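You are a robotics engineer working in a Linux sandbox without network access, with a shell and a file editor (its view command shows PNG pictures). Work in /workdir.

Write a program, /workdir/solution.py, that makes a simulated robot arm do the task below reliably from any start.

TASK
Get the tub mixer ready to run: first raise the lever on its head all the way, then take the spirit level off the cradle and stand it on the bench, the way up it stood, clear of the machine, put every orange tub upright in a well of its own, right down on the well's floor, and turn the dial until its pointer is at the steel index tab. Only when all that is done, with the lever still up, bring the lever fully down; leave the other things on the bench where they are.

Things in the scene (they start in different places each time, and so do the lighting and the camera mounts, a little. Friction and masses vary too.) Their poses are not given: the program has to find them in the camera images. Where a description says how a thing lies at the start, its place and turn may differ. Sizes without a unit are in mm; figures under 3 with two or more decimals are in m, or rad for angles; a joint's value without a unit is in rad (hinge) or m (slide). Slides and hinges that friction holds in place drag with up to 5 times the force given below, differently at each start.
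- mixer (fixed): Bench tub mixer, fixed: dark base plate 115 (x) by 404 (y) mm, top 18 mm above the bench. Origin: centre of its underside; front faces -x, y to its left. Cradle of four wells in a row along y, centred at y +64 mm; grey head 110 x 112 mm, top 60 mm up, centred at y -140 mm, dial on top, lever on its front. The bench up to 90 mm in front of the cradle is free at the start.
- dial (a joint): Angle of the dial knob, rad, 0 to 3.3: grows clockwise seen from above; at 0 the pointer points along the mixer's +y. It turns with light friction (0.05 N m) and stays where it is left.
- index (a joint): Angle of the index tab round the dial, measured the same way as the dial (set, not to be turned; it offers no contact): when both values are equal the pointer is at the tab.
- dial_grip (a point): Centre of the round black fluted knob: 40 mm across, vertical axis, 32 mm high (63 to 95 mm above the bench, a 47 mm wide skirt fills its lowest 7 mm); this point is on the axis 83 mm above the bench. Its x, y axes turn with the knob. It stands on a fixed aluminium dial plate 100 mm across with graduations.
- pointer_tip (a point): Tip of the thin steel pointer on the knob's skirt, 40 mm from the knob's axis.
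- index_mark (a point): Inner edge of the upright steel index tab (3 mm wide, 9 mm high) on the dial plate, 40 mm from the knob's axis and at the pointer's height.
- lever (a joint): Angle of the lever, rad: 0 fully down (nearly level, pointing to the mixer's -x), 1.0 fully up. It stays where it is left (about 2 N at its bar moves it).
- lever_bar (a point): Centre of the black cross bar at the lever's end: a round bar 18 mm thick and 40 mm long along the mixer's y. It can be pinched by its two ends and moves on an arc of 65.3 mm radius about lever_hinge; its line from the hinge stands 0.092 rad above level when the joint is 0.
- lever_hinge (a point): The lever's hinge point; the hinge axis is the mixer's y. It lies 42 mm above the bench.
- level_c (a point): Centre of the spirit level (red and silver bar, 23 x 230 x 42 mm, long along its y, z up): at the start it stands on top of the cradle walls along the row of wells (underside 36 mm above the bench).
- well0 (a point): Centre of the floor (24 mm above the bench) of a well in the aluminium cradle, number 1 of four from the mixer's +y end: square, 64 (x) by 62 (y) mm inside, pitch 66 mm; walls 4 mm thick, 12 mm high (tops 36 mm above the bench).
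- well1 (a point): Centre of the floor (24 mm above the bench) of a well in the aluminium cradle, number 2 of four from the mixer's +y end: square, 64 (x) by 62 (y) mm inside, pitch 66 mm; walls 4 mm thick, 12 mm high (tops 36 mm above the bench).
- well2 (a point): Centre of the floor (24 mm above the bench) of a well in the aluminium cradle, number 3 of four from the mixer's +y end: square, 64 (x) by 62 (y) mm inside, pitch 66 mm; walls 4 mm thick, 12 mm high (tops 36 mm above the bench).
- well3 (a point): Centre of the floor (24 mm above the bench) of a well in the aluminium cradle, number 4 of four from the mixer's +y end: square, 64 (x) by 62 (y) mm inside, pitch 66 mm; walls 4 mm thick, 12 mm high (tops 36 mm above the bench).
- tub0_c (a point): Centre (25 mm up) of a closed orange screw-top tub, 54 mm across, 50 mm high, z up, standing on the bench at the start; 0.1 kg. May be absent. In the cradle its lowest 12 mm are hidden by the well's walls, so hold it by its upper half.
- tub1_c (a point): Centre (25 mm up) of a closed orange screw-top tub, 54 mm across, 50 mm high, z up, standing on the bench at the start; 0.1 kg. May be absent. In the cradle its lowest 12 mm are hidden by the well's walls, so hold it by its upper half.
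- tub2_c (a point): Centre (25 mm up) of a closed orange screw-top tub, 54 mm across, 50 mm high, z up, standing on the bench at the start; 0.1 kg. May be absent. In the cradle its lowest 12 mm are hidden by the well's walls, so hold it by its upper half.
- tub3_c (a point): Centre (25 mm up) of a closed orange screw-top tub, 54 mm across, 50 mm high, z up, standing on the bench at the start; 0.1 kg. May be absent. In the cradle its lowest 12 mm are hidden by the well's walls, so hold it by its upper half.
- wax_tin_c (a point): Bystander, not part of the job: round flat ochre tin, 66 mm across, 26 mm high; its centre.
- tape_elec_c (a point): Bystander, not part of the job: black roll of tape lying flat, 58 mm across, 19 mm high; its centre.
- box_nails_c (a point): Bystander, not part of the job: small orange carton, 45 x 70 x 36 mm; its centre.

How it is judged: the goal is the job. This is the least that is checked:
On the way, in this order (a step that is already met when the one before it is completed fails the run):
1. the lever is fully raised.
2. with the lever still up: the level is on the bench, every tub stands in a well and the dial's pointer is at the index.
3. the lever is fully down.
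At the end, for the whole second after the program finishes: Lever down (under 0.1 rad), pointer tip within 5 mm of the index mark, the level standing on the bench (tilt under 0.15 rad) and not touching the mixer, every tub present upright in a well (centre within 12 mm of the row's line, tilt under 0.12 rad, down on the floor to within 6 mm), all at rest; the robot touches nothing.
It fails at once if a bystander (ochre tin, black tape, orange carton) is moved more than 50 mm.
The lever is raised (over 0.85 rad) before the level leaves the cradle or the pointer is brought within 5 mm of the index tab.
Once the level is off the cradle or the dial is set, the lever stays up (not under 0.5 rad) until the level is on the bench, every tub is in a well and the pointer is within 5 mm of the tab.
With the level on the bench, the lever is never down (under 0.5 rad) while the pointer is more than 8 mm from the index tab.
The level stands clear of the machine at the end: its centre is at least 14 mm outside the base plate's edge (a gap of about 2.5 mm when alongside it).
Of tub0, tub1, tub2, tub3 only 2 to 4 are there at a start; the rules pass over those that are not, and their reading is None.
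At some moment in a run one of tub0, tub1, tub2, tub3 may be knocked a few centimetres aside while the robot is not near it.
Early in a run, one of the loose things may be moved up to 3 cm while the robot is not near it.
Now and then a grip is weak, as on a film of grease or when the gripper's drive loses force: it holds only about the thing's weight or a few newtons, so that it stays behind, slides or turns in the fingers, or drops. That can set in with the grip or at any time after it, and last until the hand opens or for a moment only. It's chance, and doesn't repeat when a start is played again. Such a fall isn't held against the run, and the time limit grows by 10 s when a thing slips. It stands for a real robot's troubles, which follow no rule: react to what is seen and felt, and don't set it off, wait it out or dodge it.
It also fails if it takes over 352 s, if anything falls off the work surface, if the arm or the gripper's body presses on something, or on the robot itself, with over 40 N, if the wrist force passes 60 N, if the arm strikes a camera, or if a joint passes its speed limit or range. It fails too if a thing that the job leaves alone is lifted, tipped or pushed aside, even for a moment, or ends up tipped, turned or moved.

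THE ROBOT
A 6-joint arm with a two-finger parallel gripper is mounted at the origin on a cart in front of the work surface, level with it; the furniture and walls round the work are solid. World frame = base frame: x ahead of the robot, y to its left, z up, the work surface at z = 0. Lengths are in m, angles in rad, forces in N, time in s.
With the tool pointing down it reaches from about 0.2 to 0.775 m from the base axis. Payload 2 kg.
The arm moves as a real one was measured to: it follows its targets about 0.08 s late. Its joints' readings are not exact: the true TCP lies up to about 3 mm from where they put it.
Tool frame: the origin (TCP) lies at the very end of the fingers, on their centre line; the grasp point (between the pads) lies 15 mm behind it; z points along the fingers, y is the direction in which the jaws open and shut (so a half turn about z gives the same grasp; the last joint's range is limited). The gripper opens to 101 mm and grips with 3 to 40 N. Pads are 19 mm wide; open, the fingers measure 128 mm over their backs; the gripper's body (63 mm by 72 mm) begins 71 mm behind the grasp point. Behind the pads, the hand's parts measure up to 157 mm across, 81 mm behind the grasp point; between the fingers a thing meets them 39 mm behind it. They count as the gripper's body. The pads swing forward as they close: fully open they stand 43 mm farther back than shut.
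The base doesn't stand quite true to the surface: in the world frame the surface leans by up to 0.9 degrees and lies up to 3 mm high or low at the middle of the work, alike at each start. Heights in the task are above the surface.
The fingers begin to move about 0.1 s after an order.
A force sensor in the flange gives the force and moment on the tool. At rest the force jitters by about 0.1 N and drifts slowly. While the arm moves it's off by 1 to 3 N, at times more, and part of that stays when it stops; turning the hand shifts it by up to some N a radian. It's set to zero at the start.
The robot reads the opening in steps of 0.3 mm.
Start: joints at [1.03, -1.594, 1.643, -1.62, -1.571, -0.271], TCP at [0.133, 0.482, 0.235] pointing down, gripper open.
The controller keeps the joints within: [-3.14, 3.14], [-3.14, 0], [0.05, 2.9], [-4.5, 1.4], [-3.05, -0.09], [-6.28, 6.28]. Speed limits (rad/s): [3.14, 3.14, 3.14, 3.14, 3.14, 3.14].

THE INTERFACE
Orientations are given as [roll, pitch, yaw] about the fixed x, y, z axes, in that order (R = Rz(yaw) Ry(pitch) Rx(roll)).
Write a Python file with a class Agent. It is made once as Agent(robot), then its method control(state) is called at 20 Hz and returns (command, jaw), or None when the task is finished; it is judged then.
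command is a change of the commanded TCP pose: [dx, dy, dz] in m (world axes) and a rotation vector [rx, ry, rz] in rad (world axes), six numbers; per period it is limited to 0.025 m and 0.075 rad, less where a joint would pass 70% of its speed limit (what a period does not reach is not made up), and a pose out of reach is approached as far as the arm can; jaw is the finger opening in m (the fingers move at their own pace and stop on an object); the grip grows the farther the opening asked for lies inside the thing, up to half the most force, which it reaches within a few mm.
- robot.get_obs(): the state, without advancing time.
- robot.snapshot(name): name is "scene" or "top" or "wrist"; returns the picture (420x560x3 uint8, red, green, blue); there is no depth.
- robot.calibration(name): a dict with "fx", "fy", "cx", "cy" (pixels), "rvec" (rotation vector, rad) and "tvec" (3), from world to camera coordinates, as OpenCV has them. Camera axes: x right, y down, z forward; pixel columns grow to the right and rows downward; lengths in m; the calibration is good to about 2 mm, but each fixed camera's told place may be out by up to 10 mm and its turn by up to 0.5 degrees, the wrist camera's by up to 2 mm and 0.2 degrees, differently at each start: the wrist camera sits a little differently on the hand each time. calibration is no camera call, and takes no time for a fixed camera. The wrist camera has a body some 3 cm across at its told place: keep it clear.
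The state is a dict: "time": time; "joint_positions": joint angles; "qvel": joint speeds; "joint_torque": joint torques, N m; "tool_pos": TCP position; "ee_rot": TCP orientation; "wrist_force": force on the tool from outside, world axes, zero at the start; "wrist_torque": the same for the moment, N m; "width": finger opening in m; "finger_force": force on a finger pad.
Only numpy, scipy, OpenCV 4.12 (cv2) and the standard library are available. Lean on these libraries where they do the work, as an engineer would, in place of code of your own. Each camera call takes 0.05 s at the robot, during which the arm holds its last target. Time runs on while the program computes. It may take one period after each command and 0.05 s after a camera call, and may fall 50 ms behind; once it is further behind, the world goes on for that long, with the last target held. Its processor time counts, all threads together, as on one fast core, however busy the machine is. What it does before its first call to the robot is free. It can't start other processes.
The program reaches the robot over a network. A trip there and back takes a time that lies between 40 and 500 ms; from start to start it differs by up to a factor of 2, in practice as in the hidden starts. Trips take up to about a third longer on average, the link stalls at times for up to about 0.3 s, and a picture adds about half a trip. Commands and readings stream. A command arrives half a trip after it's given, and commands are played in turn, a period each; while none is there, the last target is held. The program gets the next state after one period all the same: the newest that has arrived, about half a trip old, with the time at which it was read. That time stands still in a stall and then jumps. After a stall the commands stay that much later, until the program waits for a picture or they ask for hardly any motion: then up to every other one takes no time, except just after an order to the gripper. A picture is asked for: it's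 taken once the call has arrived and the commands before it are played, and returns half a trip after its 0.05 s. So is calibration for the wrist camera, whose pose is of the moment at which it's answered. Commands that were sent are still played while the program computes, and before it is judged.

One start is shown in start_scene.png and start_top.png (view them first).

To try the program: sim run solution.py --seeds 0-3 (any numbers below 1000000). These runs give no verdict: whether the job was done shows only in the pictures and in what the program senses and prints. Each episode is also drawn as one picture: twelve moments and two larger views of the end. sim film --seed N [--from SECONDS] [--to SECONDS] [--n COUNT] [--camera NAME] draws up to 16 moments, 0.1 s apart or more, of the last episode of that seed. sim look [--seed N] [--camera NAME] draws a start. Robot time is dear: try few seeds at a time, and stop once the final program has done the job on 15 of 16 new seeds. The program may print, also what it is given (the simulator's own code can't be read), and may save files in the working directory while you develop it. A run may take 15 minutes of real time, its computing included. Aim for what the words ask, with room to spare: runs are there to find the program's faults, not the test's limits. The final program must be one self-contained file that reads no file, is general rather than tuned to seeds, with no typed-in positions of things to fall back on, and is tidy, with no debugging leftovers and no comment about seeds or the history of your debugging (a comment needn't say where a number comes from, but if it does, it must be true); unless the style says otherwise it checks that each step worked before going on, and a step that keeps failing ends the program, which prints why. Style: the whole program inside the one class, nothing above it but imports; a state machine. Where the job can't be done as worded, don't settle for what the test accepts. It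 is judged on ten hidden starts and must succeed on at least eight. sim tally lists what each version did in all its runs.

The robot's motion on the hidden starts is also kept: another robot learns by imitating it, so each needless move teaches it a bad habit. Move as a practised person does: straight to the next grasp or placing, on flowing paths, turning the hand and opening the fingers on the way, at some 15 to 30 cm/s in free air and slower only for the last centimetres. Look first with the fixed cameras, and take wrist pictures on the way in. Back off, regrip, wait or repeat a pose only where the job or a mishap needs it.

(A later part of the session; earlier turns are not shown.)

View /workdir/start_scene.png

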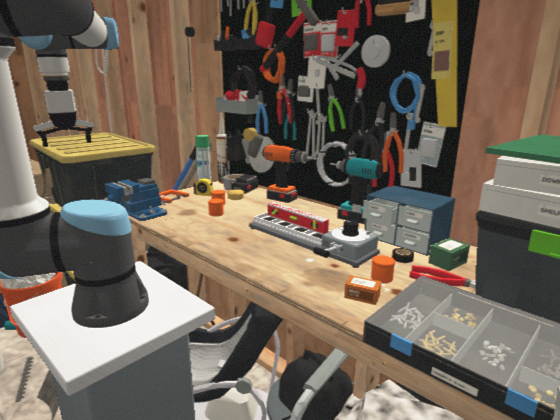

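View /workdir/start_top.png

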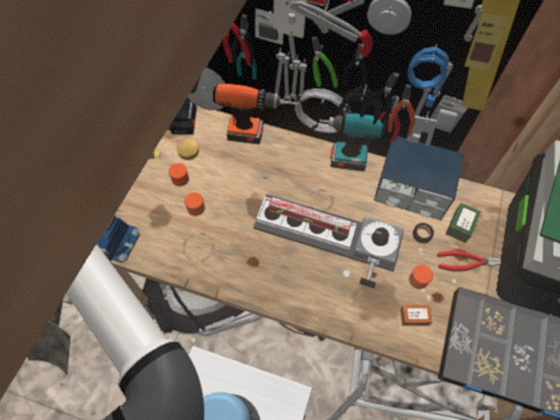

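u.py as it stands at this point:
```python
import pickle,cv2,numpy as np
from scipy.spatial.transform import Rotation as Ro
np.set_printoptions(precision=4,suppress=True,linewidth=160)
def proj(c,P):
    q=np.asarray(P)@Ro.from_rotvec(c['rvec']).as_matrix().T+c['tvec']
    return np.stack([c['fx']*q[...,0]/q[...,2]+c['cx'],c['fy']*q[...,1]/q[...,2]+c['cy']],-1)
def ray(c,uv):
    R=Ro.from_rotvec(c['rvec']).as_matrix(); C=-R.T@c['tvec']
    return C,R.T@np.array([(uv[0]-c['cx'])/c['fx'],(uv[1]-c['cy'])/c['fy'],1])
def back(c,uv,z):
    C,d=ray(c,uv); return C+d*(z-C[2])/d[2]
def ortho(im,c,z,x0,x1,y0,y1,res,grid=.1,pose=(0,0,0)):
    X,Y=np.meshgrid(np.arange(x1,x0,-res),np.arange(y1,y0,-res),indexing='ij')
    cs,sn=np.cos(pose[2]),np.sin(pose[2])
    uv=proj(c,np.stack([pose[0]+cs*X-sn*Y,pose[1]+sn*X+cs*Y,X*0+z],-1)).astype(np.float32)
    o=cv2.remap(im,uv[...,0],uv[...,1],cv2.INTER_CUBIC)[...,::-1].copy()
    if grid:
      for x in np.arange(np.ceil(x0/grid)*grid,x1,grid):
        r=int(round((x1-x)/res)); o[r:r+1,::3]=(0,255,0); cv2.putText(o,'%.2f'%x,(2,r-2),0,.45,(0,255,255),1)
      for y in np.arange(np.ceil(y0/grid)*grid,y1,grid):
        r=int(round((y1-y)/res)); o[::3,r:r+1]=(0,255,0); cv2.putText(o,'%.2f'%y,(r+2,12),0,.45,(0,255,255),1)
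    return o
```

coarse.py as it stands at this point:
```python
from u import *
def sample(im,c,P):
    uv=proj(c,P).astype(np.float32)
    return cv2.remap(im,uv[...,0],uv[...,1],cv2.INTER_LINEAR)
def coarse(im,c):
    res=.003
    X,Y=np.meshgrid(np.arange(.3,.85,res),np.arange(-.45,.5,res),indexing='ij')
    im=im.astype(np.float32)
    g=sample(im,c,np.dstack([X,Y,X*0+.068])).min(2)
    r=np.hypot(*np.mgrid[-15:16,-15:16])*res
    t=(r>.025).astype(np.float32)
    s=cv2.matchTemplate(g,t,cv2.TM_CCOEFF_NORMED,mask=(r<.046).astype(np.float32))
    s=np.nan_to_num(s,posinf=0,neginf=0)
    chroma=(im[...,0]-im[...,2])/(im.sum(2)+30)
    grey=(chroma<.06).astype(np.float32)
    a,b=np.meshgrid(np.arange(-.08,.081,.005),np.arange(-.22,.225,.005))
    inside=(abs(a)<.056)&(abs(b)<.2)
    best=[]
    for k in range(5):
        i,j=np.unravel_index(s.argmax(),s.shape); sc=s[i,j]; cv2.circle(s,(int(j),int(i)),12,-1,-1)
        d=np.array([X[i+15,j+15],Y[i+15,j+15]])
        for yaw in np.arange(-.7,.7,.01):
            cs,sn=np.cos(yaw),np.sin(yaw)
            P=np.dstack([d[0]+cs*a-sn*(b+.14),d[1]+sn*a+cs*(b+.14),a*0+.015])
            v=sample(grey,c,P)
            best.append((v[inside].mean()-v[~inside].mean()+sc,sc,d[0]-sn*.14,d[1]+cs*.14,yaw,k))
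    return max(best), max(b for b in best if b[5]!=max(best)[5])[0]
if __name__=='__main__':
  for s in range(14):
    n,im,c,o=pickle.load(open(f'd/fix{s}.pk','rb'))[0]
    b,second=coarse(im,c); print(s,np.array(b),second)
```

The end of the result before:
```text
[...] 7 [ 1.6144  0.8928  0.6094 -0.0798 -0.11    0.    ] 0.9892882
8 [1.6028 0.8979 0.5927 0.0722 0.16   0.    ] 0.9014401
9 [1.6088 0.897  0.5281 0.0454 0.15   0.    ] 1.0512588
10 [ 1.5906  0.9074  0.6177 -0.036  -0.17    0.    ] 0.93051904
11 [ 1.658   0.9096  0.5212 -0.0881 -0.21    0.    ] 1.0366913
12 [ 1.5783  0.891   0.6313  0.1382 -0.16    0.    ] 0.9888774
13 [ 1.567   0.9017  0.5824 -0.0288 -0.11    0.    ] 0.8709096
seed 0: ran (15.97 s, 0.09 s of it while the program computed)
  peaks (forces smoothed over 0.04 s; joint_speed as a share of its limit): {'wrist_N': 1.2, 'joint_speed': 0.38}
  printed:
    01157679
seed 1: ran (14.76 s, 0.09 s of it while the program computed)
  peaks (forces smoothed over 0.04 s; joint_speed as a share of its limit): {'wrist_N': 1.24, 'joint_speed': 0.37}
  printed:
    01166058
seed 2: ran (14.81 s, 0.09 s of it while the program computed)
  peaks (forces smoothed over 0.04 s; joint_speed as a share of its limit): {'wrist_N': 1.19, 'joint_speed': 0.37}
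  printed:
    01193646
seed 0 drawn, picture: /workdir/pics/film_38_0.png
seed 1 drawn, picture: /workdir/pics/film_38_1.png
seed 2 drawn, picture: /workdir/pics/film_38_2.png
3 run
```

```bash
cd /workdir; python3 -c "
from u import *
import glob
O=[];Q=[]
for f in sorted(glob.glob('d/w_*.pk')):
  L,m=pickle.load(open(f,'rb'))
  O.append(np.vstack([l[1][...,::-1] for l in L[1:]]))
cv2.imwrite('m.png',np.hstack(O))
"
```

View /workdir/m.png

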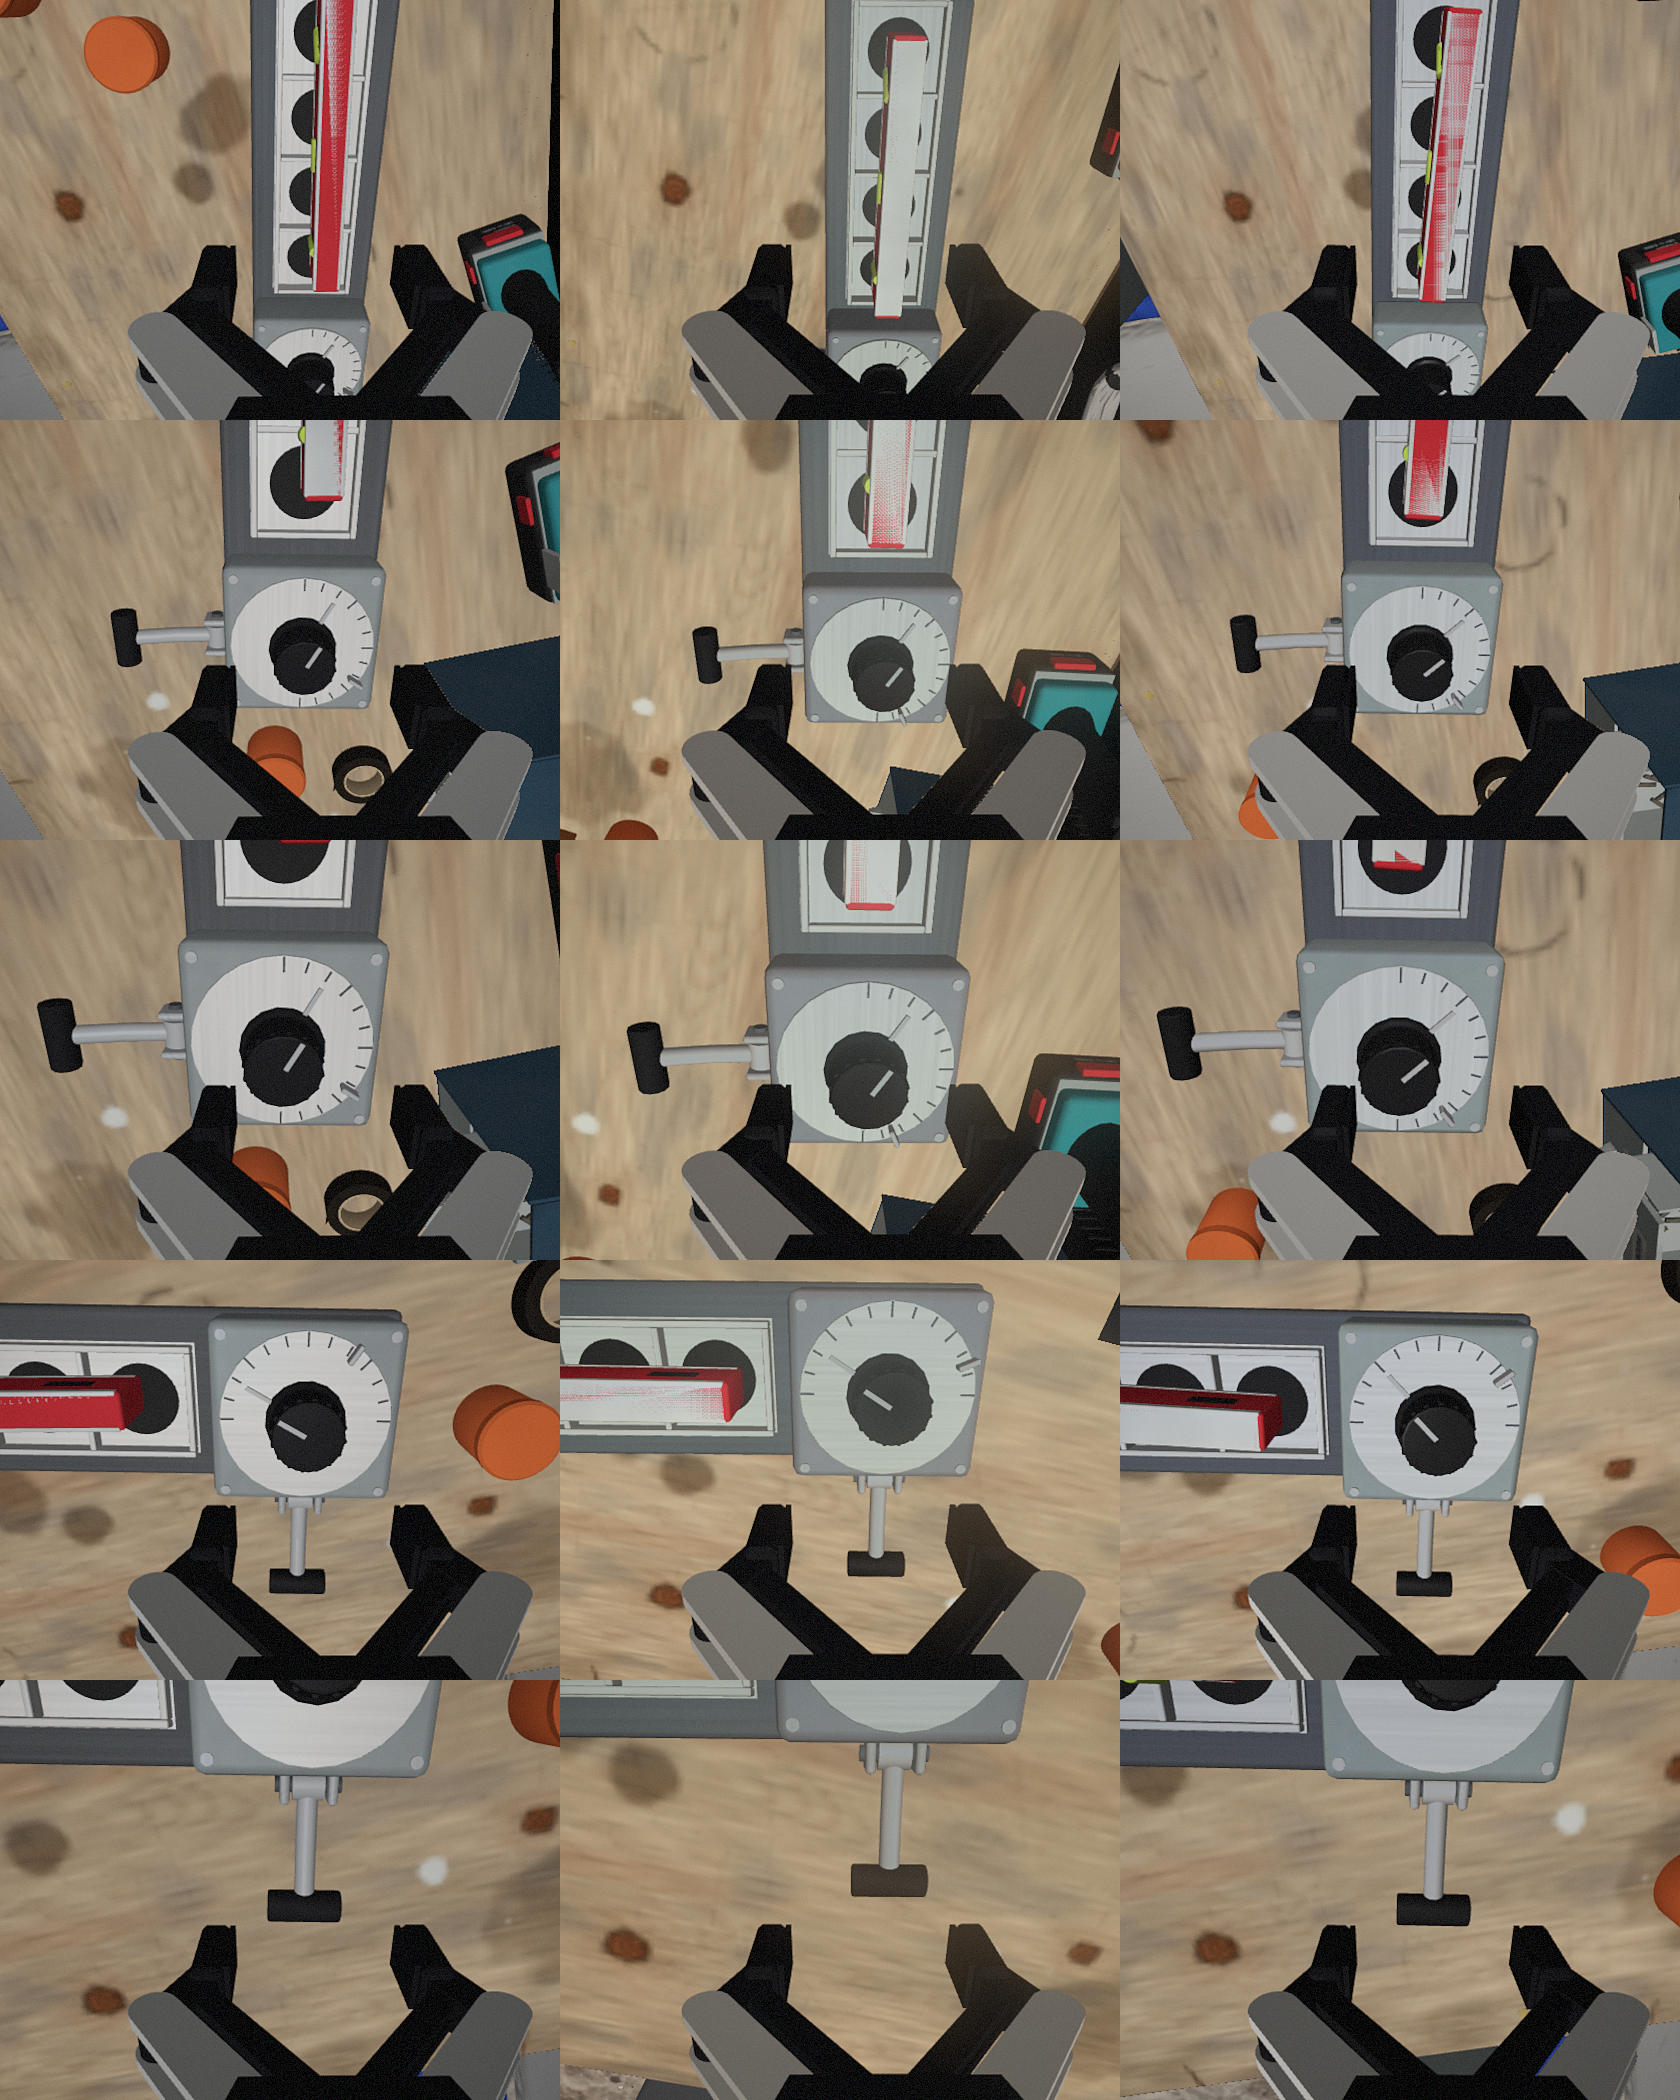

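```bash
cd /workdir; python3 -c "
from u import *
import glob
O=[]
for f in sorted(glob.glob('d/w_*.pk')):
  L,m=pickle.load(open(f,'rb'))
  O.append(np.hstack([ortho(L[i][1],L[i][2],.063,-.08,.08,-.22,-.06,.00025,grid=0,pose=m) for i in (2,3,4)]))
cv2.imwrite('m.png',np.vstack(O))
L,m=pickle.load(open(sorted(glob.glob('d/w_*.pk'))[0],'rb'))
cv2.imwrite('m2.png',cv2.resize(L[4][1][...,::-1],None,fx=3.4,fy=3.4,interpolation=cv2.INTER_CUBIC))
"
```

View /workdir/m.png

View /workdir/m2.png

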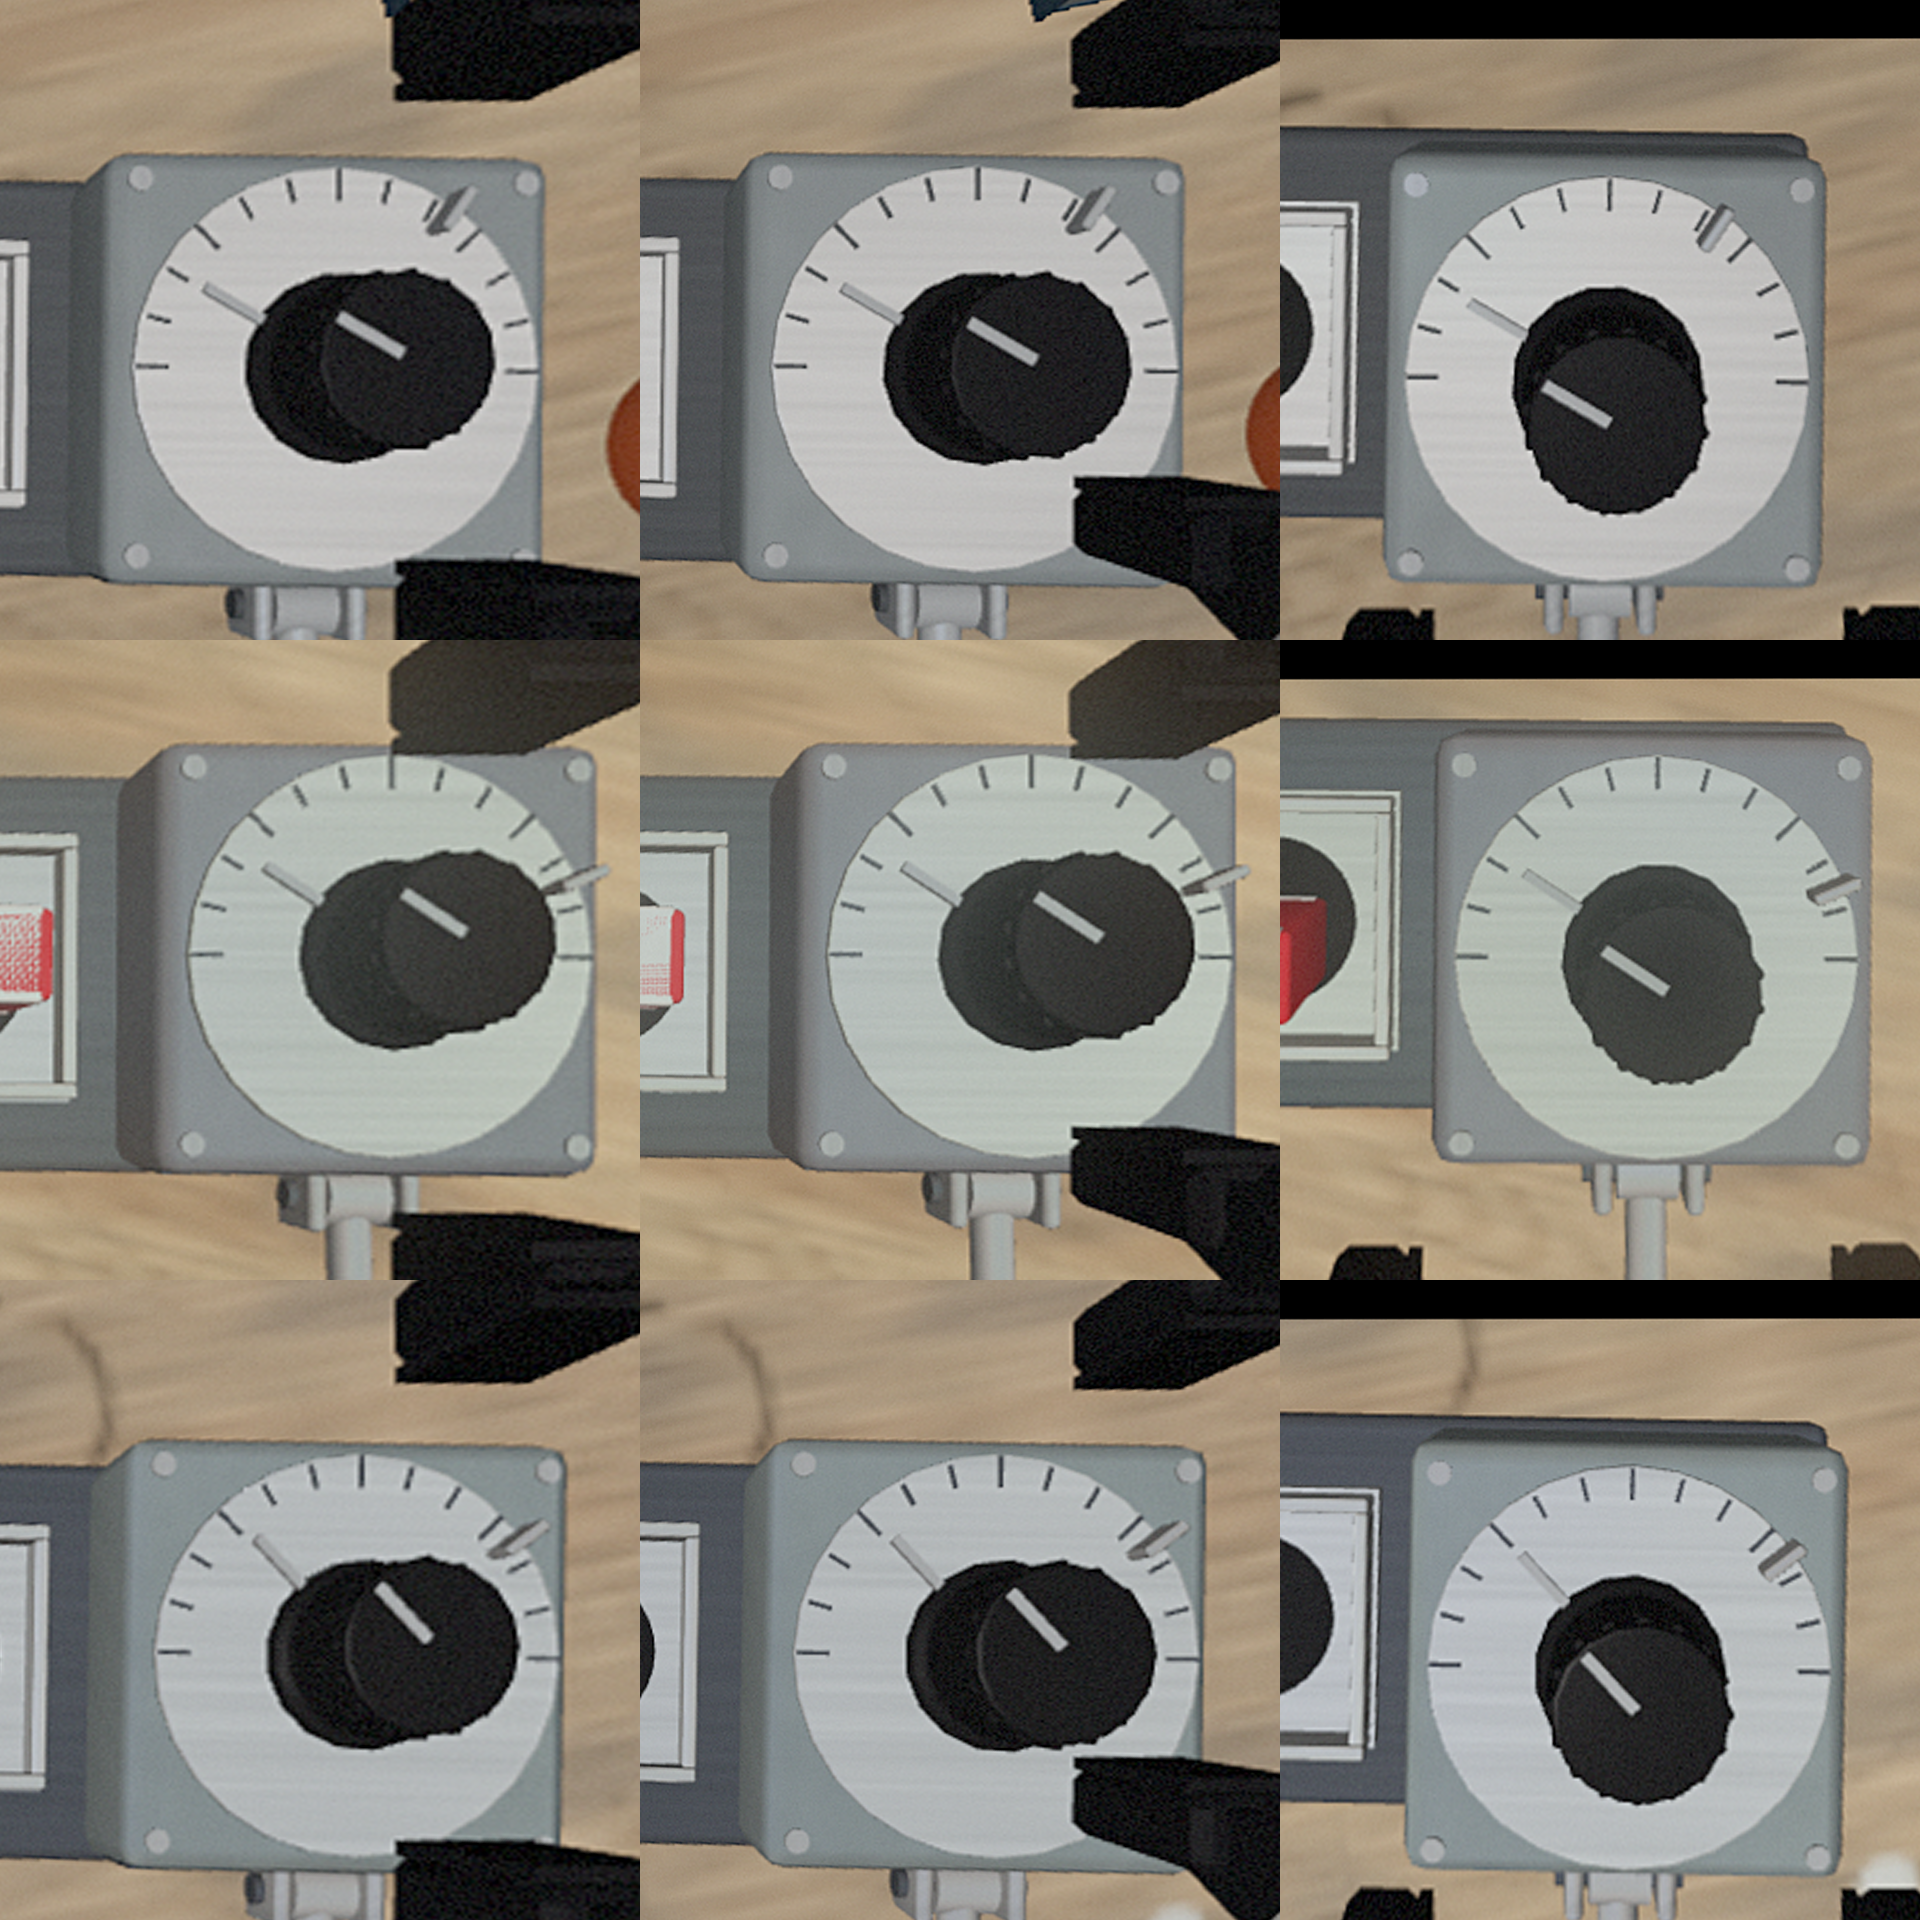

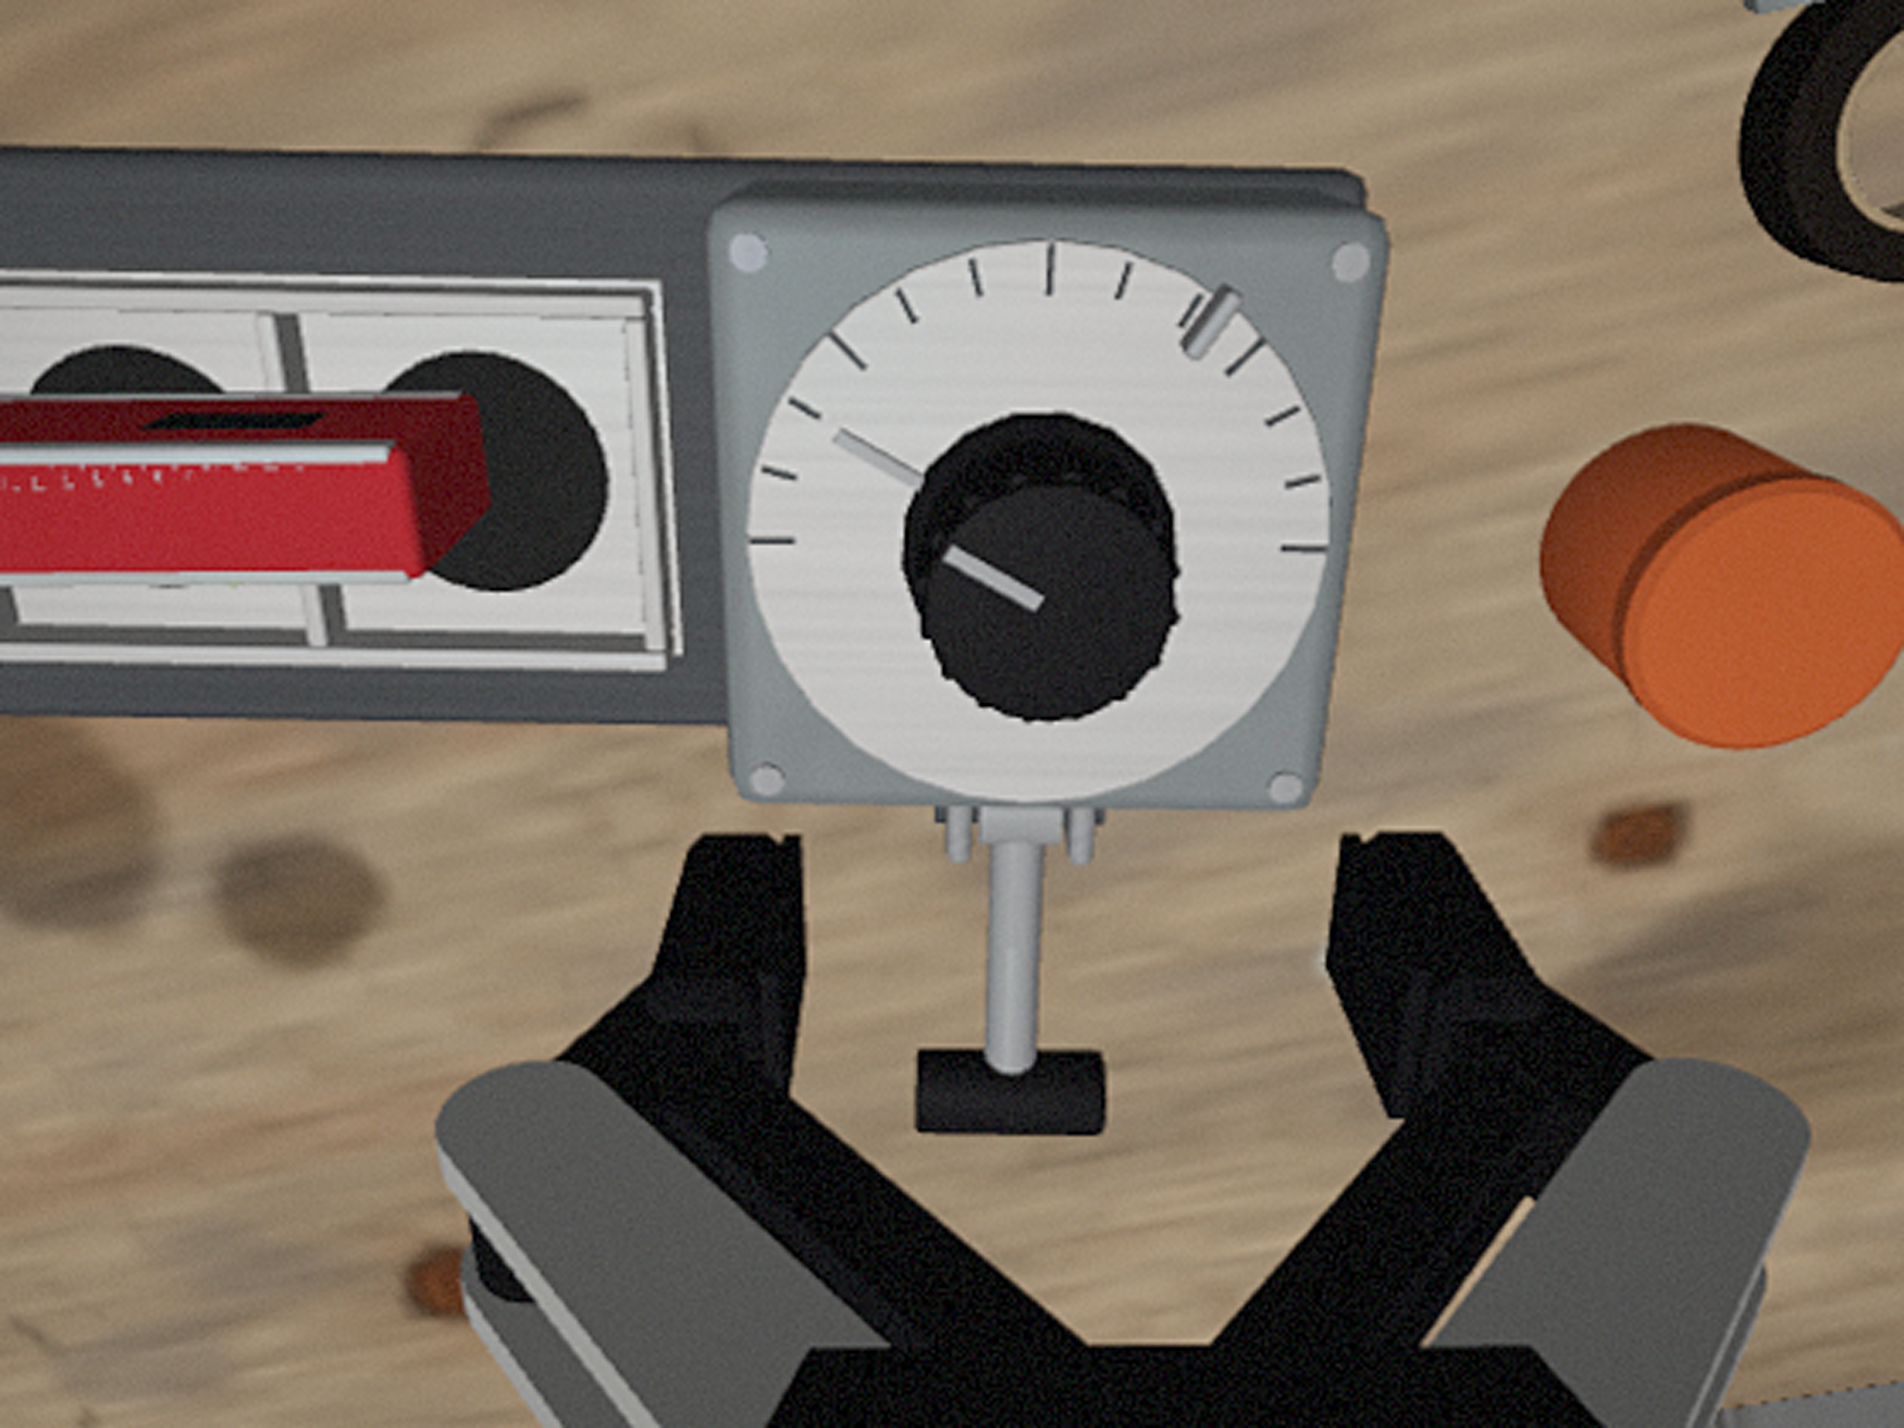

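```bash
cd /workdir; cat > ba.py <<'E'
from u import *
import glob
from scipy.optimize import least_squares
def circ(cx,cy,z,r,n,s):
    a=np.arange(n)*2*np.pi/n
    return np.c_[cx+r*np.cos(a),cy+r*np.sin(a),a*0+z], s*np.c_[-np.sin(a),np.cos(a),a*0]
def model(g):
    A=[circ(g[0],g[1],g[2],g[3],60,-1)]+[circ(0,.163-.066*i,.0243,g[4],40,1) for i in range(4)]
    y=np.linspace(-.07,.19,30)
    A+=[(np.c_[y*0+s*g[5],y,y*0+.017],np.c_[y*0,y*0+s,y*0]) for s in(1,-1)]
    return np.vstack([a[0] for a in A]),np.vstack([a[1] for a in A])
def W(m,P): return P@(Ro.from_euler('xy',m[4:6])*Ro.from_euler('z',m[3])).as_matrix().T+m[:3]
def meas(gray,c,P,T,reach):
    uv=proj(c,P); t=proj(c,P+T*.001)-uv; t/=np.linalg.norm(t,axis=1)[:,None]; n=np.c_[-t[:,1],t[:,0]]
    k=np.arange(-reach,reach+.1,.5); q=(uv[:,None]+n[:,None]*k[None,:,None]).astype(np.float32)
    pr=cv2.remap(gray,q[...,0],q[...,1],cv2.INTER_LINEAR); g=np.gradient(pr,axis=1)*2
    i=g[:,1:-1].argmax(1)+1; r=np.arange(len(i)); a,b,d=g[r,i-1],g[r,i],g[r,i+1]
    off=k[i]+.5*np.clip(.5*(a-d)/np.minimum(a-2*b+d,-1e-6),-.5,.5)
    ok=(b>6)&(uv[:,0]>5)&(uv[:,0]<555)&(uv[:,1]>5)&(uv[:,1]<240)
    return uv+n*off[:,None],n,ok
if __name__=='__main__':
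 for f in sorted(glob.glob('d/w_*.pk')):
  L,m0=pickle.load(open(f,'rb')); V=L[1:]
  G=[cv2.GaussianBlur(v[1].astype(np.float32).mean(2),(0,0),.8) for v in V]
  x=np.r_[m0[0],m0[1],0,m0[2],0,0, 0,-.14,.063,.05,.0235,.0575, 0,0,0]; x0=x.copy()
  sig=np.r_[1,1,1,1,.1,.1,.01,.01,.003,.002,.002,.002,.002,.002,.002]
  def pts(x,v):
      P,T=model(x[6:12]); Rt=Ro.from_euler('xyz',v[3]['ee_rot']).as_matrix()
      return W(x,P)-Rt@x[12:15], W(x,T)-x[:3]
  for reach in (25,20,12,6,3,3):
      M=[meas(g,v[2],*pts(x,v),reach) for g,v in zip(G,V)]
      res=lambda x:np.concatenate([((proj(v[2],pts(x,v)[0])-q)*n).sum(1)[ok] for v,(q,n,ok) in zip(V,M)])
      x=least_squares(lambda x:np.r_[res(x),(x-x0)/sig*(1 if reach<10 else 5)],x,loss='cauchy',f_scale=reach/5,x_scale=sig.clip(0,.01)).x
  r=res(x); print(x,len(r),np.median(abs(r)))
  pickle.dump(x,open(f.replace('w_','x_'),'wb'))
  m=(x[0],x[1],x[3])
  for v in V[3:]:
      im=v[1].astype(float).max(2); 
      o=ortho(v[1],v[2],.048+x[2],-.16,-.10,-.18,-.10,.0002,grid=0,pose=m).max(2); ys,xs=np.nonzero(o<(np.percentile(o,3)+25)); 
      nn,lab,st,ce=cv2.connectedComponentsWithStats((o<np.percentile(o,3)+25).astype(np.uint8)); k=np.argmin(np.linalg.norm(ce-(200,150),axis=1)+1e3*(st[:,4]<5000)+1e3*(np.arange(nn)==0))
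      print('  bar',-.10-ce[k][1]*.0002,-.10-ce[k][0]*.0002,st[k,2:4]*.0002)
E
python3 ba.py
python3 -c "
from u import *
O=[]
for s in range(14):
  n,im,c,o=pickle.load(open(f'd/fix{s}.pk','rb'))[2]
  R=Ro.from_rotvec(c['rvec']).as_matrix(); C=-R.T@c['tvec'];T=Ro.from_euler('xyz',o['ee_rot']).as_matrix()
  print(T.T@(C-o['tool_pos']),Ro.from_matrix(T.T@R.T).as_rotvec(),o['width'])
  q=proj(c,o['tool_pos']+np.array([[.0075,-.0504,-.043],[.0075,.0504,-.043]])@T.T)
  row=[]
  for p in q:
    a=cv2.resize(cv2.getRectSubPix(im,(81,41),tuple(p)),None,fx=4,fy=4,interpolation=cv2.INTER_CUBIC)[...,::-1].copy(); cv2.drawMarker(a,(162,82),(0,0,255)); row.append(a)
  O.append(np.hstack(row))
cv2.imwrite('m.png',np.vstack([np.hstack(O[i:i+2]) for i in range(0,14,2)]))
"
```

View /workdir/m.png

```text
[ 0.6358  0.0294  0.0032 -0.243  -0.0018  0.0073 -0.     -0.14    0.0627  0.0496  0.0238  0.057   0.001  -0.0001 -0.    ] 463 0.25896047942905337
  bar -0.12980551378446115 -0.1408059147869674 [0.0408 0.0224]
  bar -0.12881454890988756 -0.1405231906245051 [0.0412 0.0198]
[ 0.6133  0.0982  0.0028  0.2234 -0.0027  0.0152 -0.0004 -0.14    0.063   0.0496  0.0239  0.0572  0.0009  0.0016 -0.    ] 429 0.24931591709249515
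  bar -0.12962061470371283 -0.138916842881731 [0.0412 0.022 ]
  bar -0.1282319588170405 -0.13911205547092503 [0.042  0.0192]
[ 0.5922  0.0432  0.002  -0.2073 -0.0023  0.0028  0.     -0.1399  0.0632  0.0496  0.0238  0.0571  0.0015 -0.0005 -0.    ] 470 0.2303508872453653
  bar -0.1313952537981392 -0.1418111883170416 [0.041  0.0226]
  bar -0.1300623943588946 -0.14121008969772386 [0.0418 0.02  ]
[ 0.0962 -0.0152 -0.1733] [-0.3386 -0.3392  1.5425] 0.10082
[ 0.0962 -0.0152 -0.1733] [-0.3386 -0.3392  1.5425] 0.10082
[ 0.0962 -0.0152 -0.1733] [-0.3386 -0.3392  1.5425] 0.10082
[ 0.0962 -0.0152 -0.1733] [-0.3386 -0.3392  1.5425] 0.10082
[ 0.0962 -0.0152 -0.1733] [-0.3386 -0.3392  1.5425] 0.10082
[ 0.0962 -0.0152 -0.1733] [-0.3386 -0.3392  1.5425] 0.10082
[ 0.0962 -0.0152 -0.1733] [-0.3386 -0.3392  1.5425] 0.10082
[ 0.0962 -0.0152 -0.1733] [-0.3386 -0.3392  1.5425] 0.10082
[ 0.0962 -0.0152 -0.1733] [-0.3386 -0.3392  1.5425] 0.10082
[ 0.0962 -0.0152 -0.1733] [-0.3386 -0.3392  1.5425] 0.10082
[ 0.0962 -0.0152 -0.1733] [-0.3386 -0.3392  1.5425] 0.10082
[ 0.0962 -0.0152 -0.1733] [-0.3386 -0.3392  1.5425] 0.10082
[ 0.0962 -0.0152 -0.1733] [-0.3386 -0.3392  1.5425] 0.10082
[ 0.0962 -0.0152 -0.1733] [-0.3386 -0.3392  1.5425] 0.10082
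```

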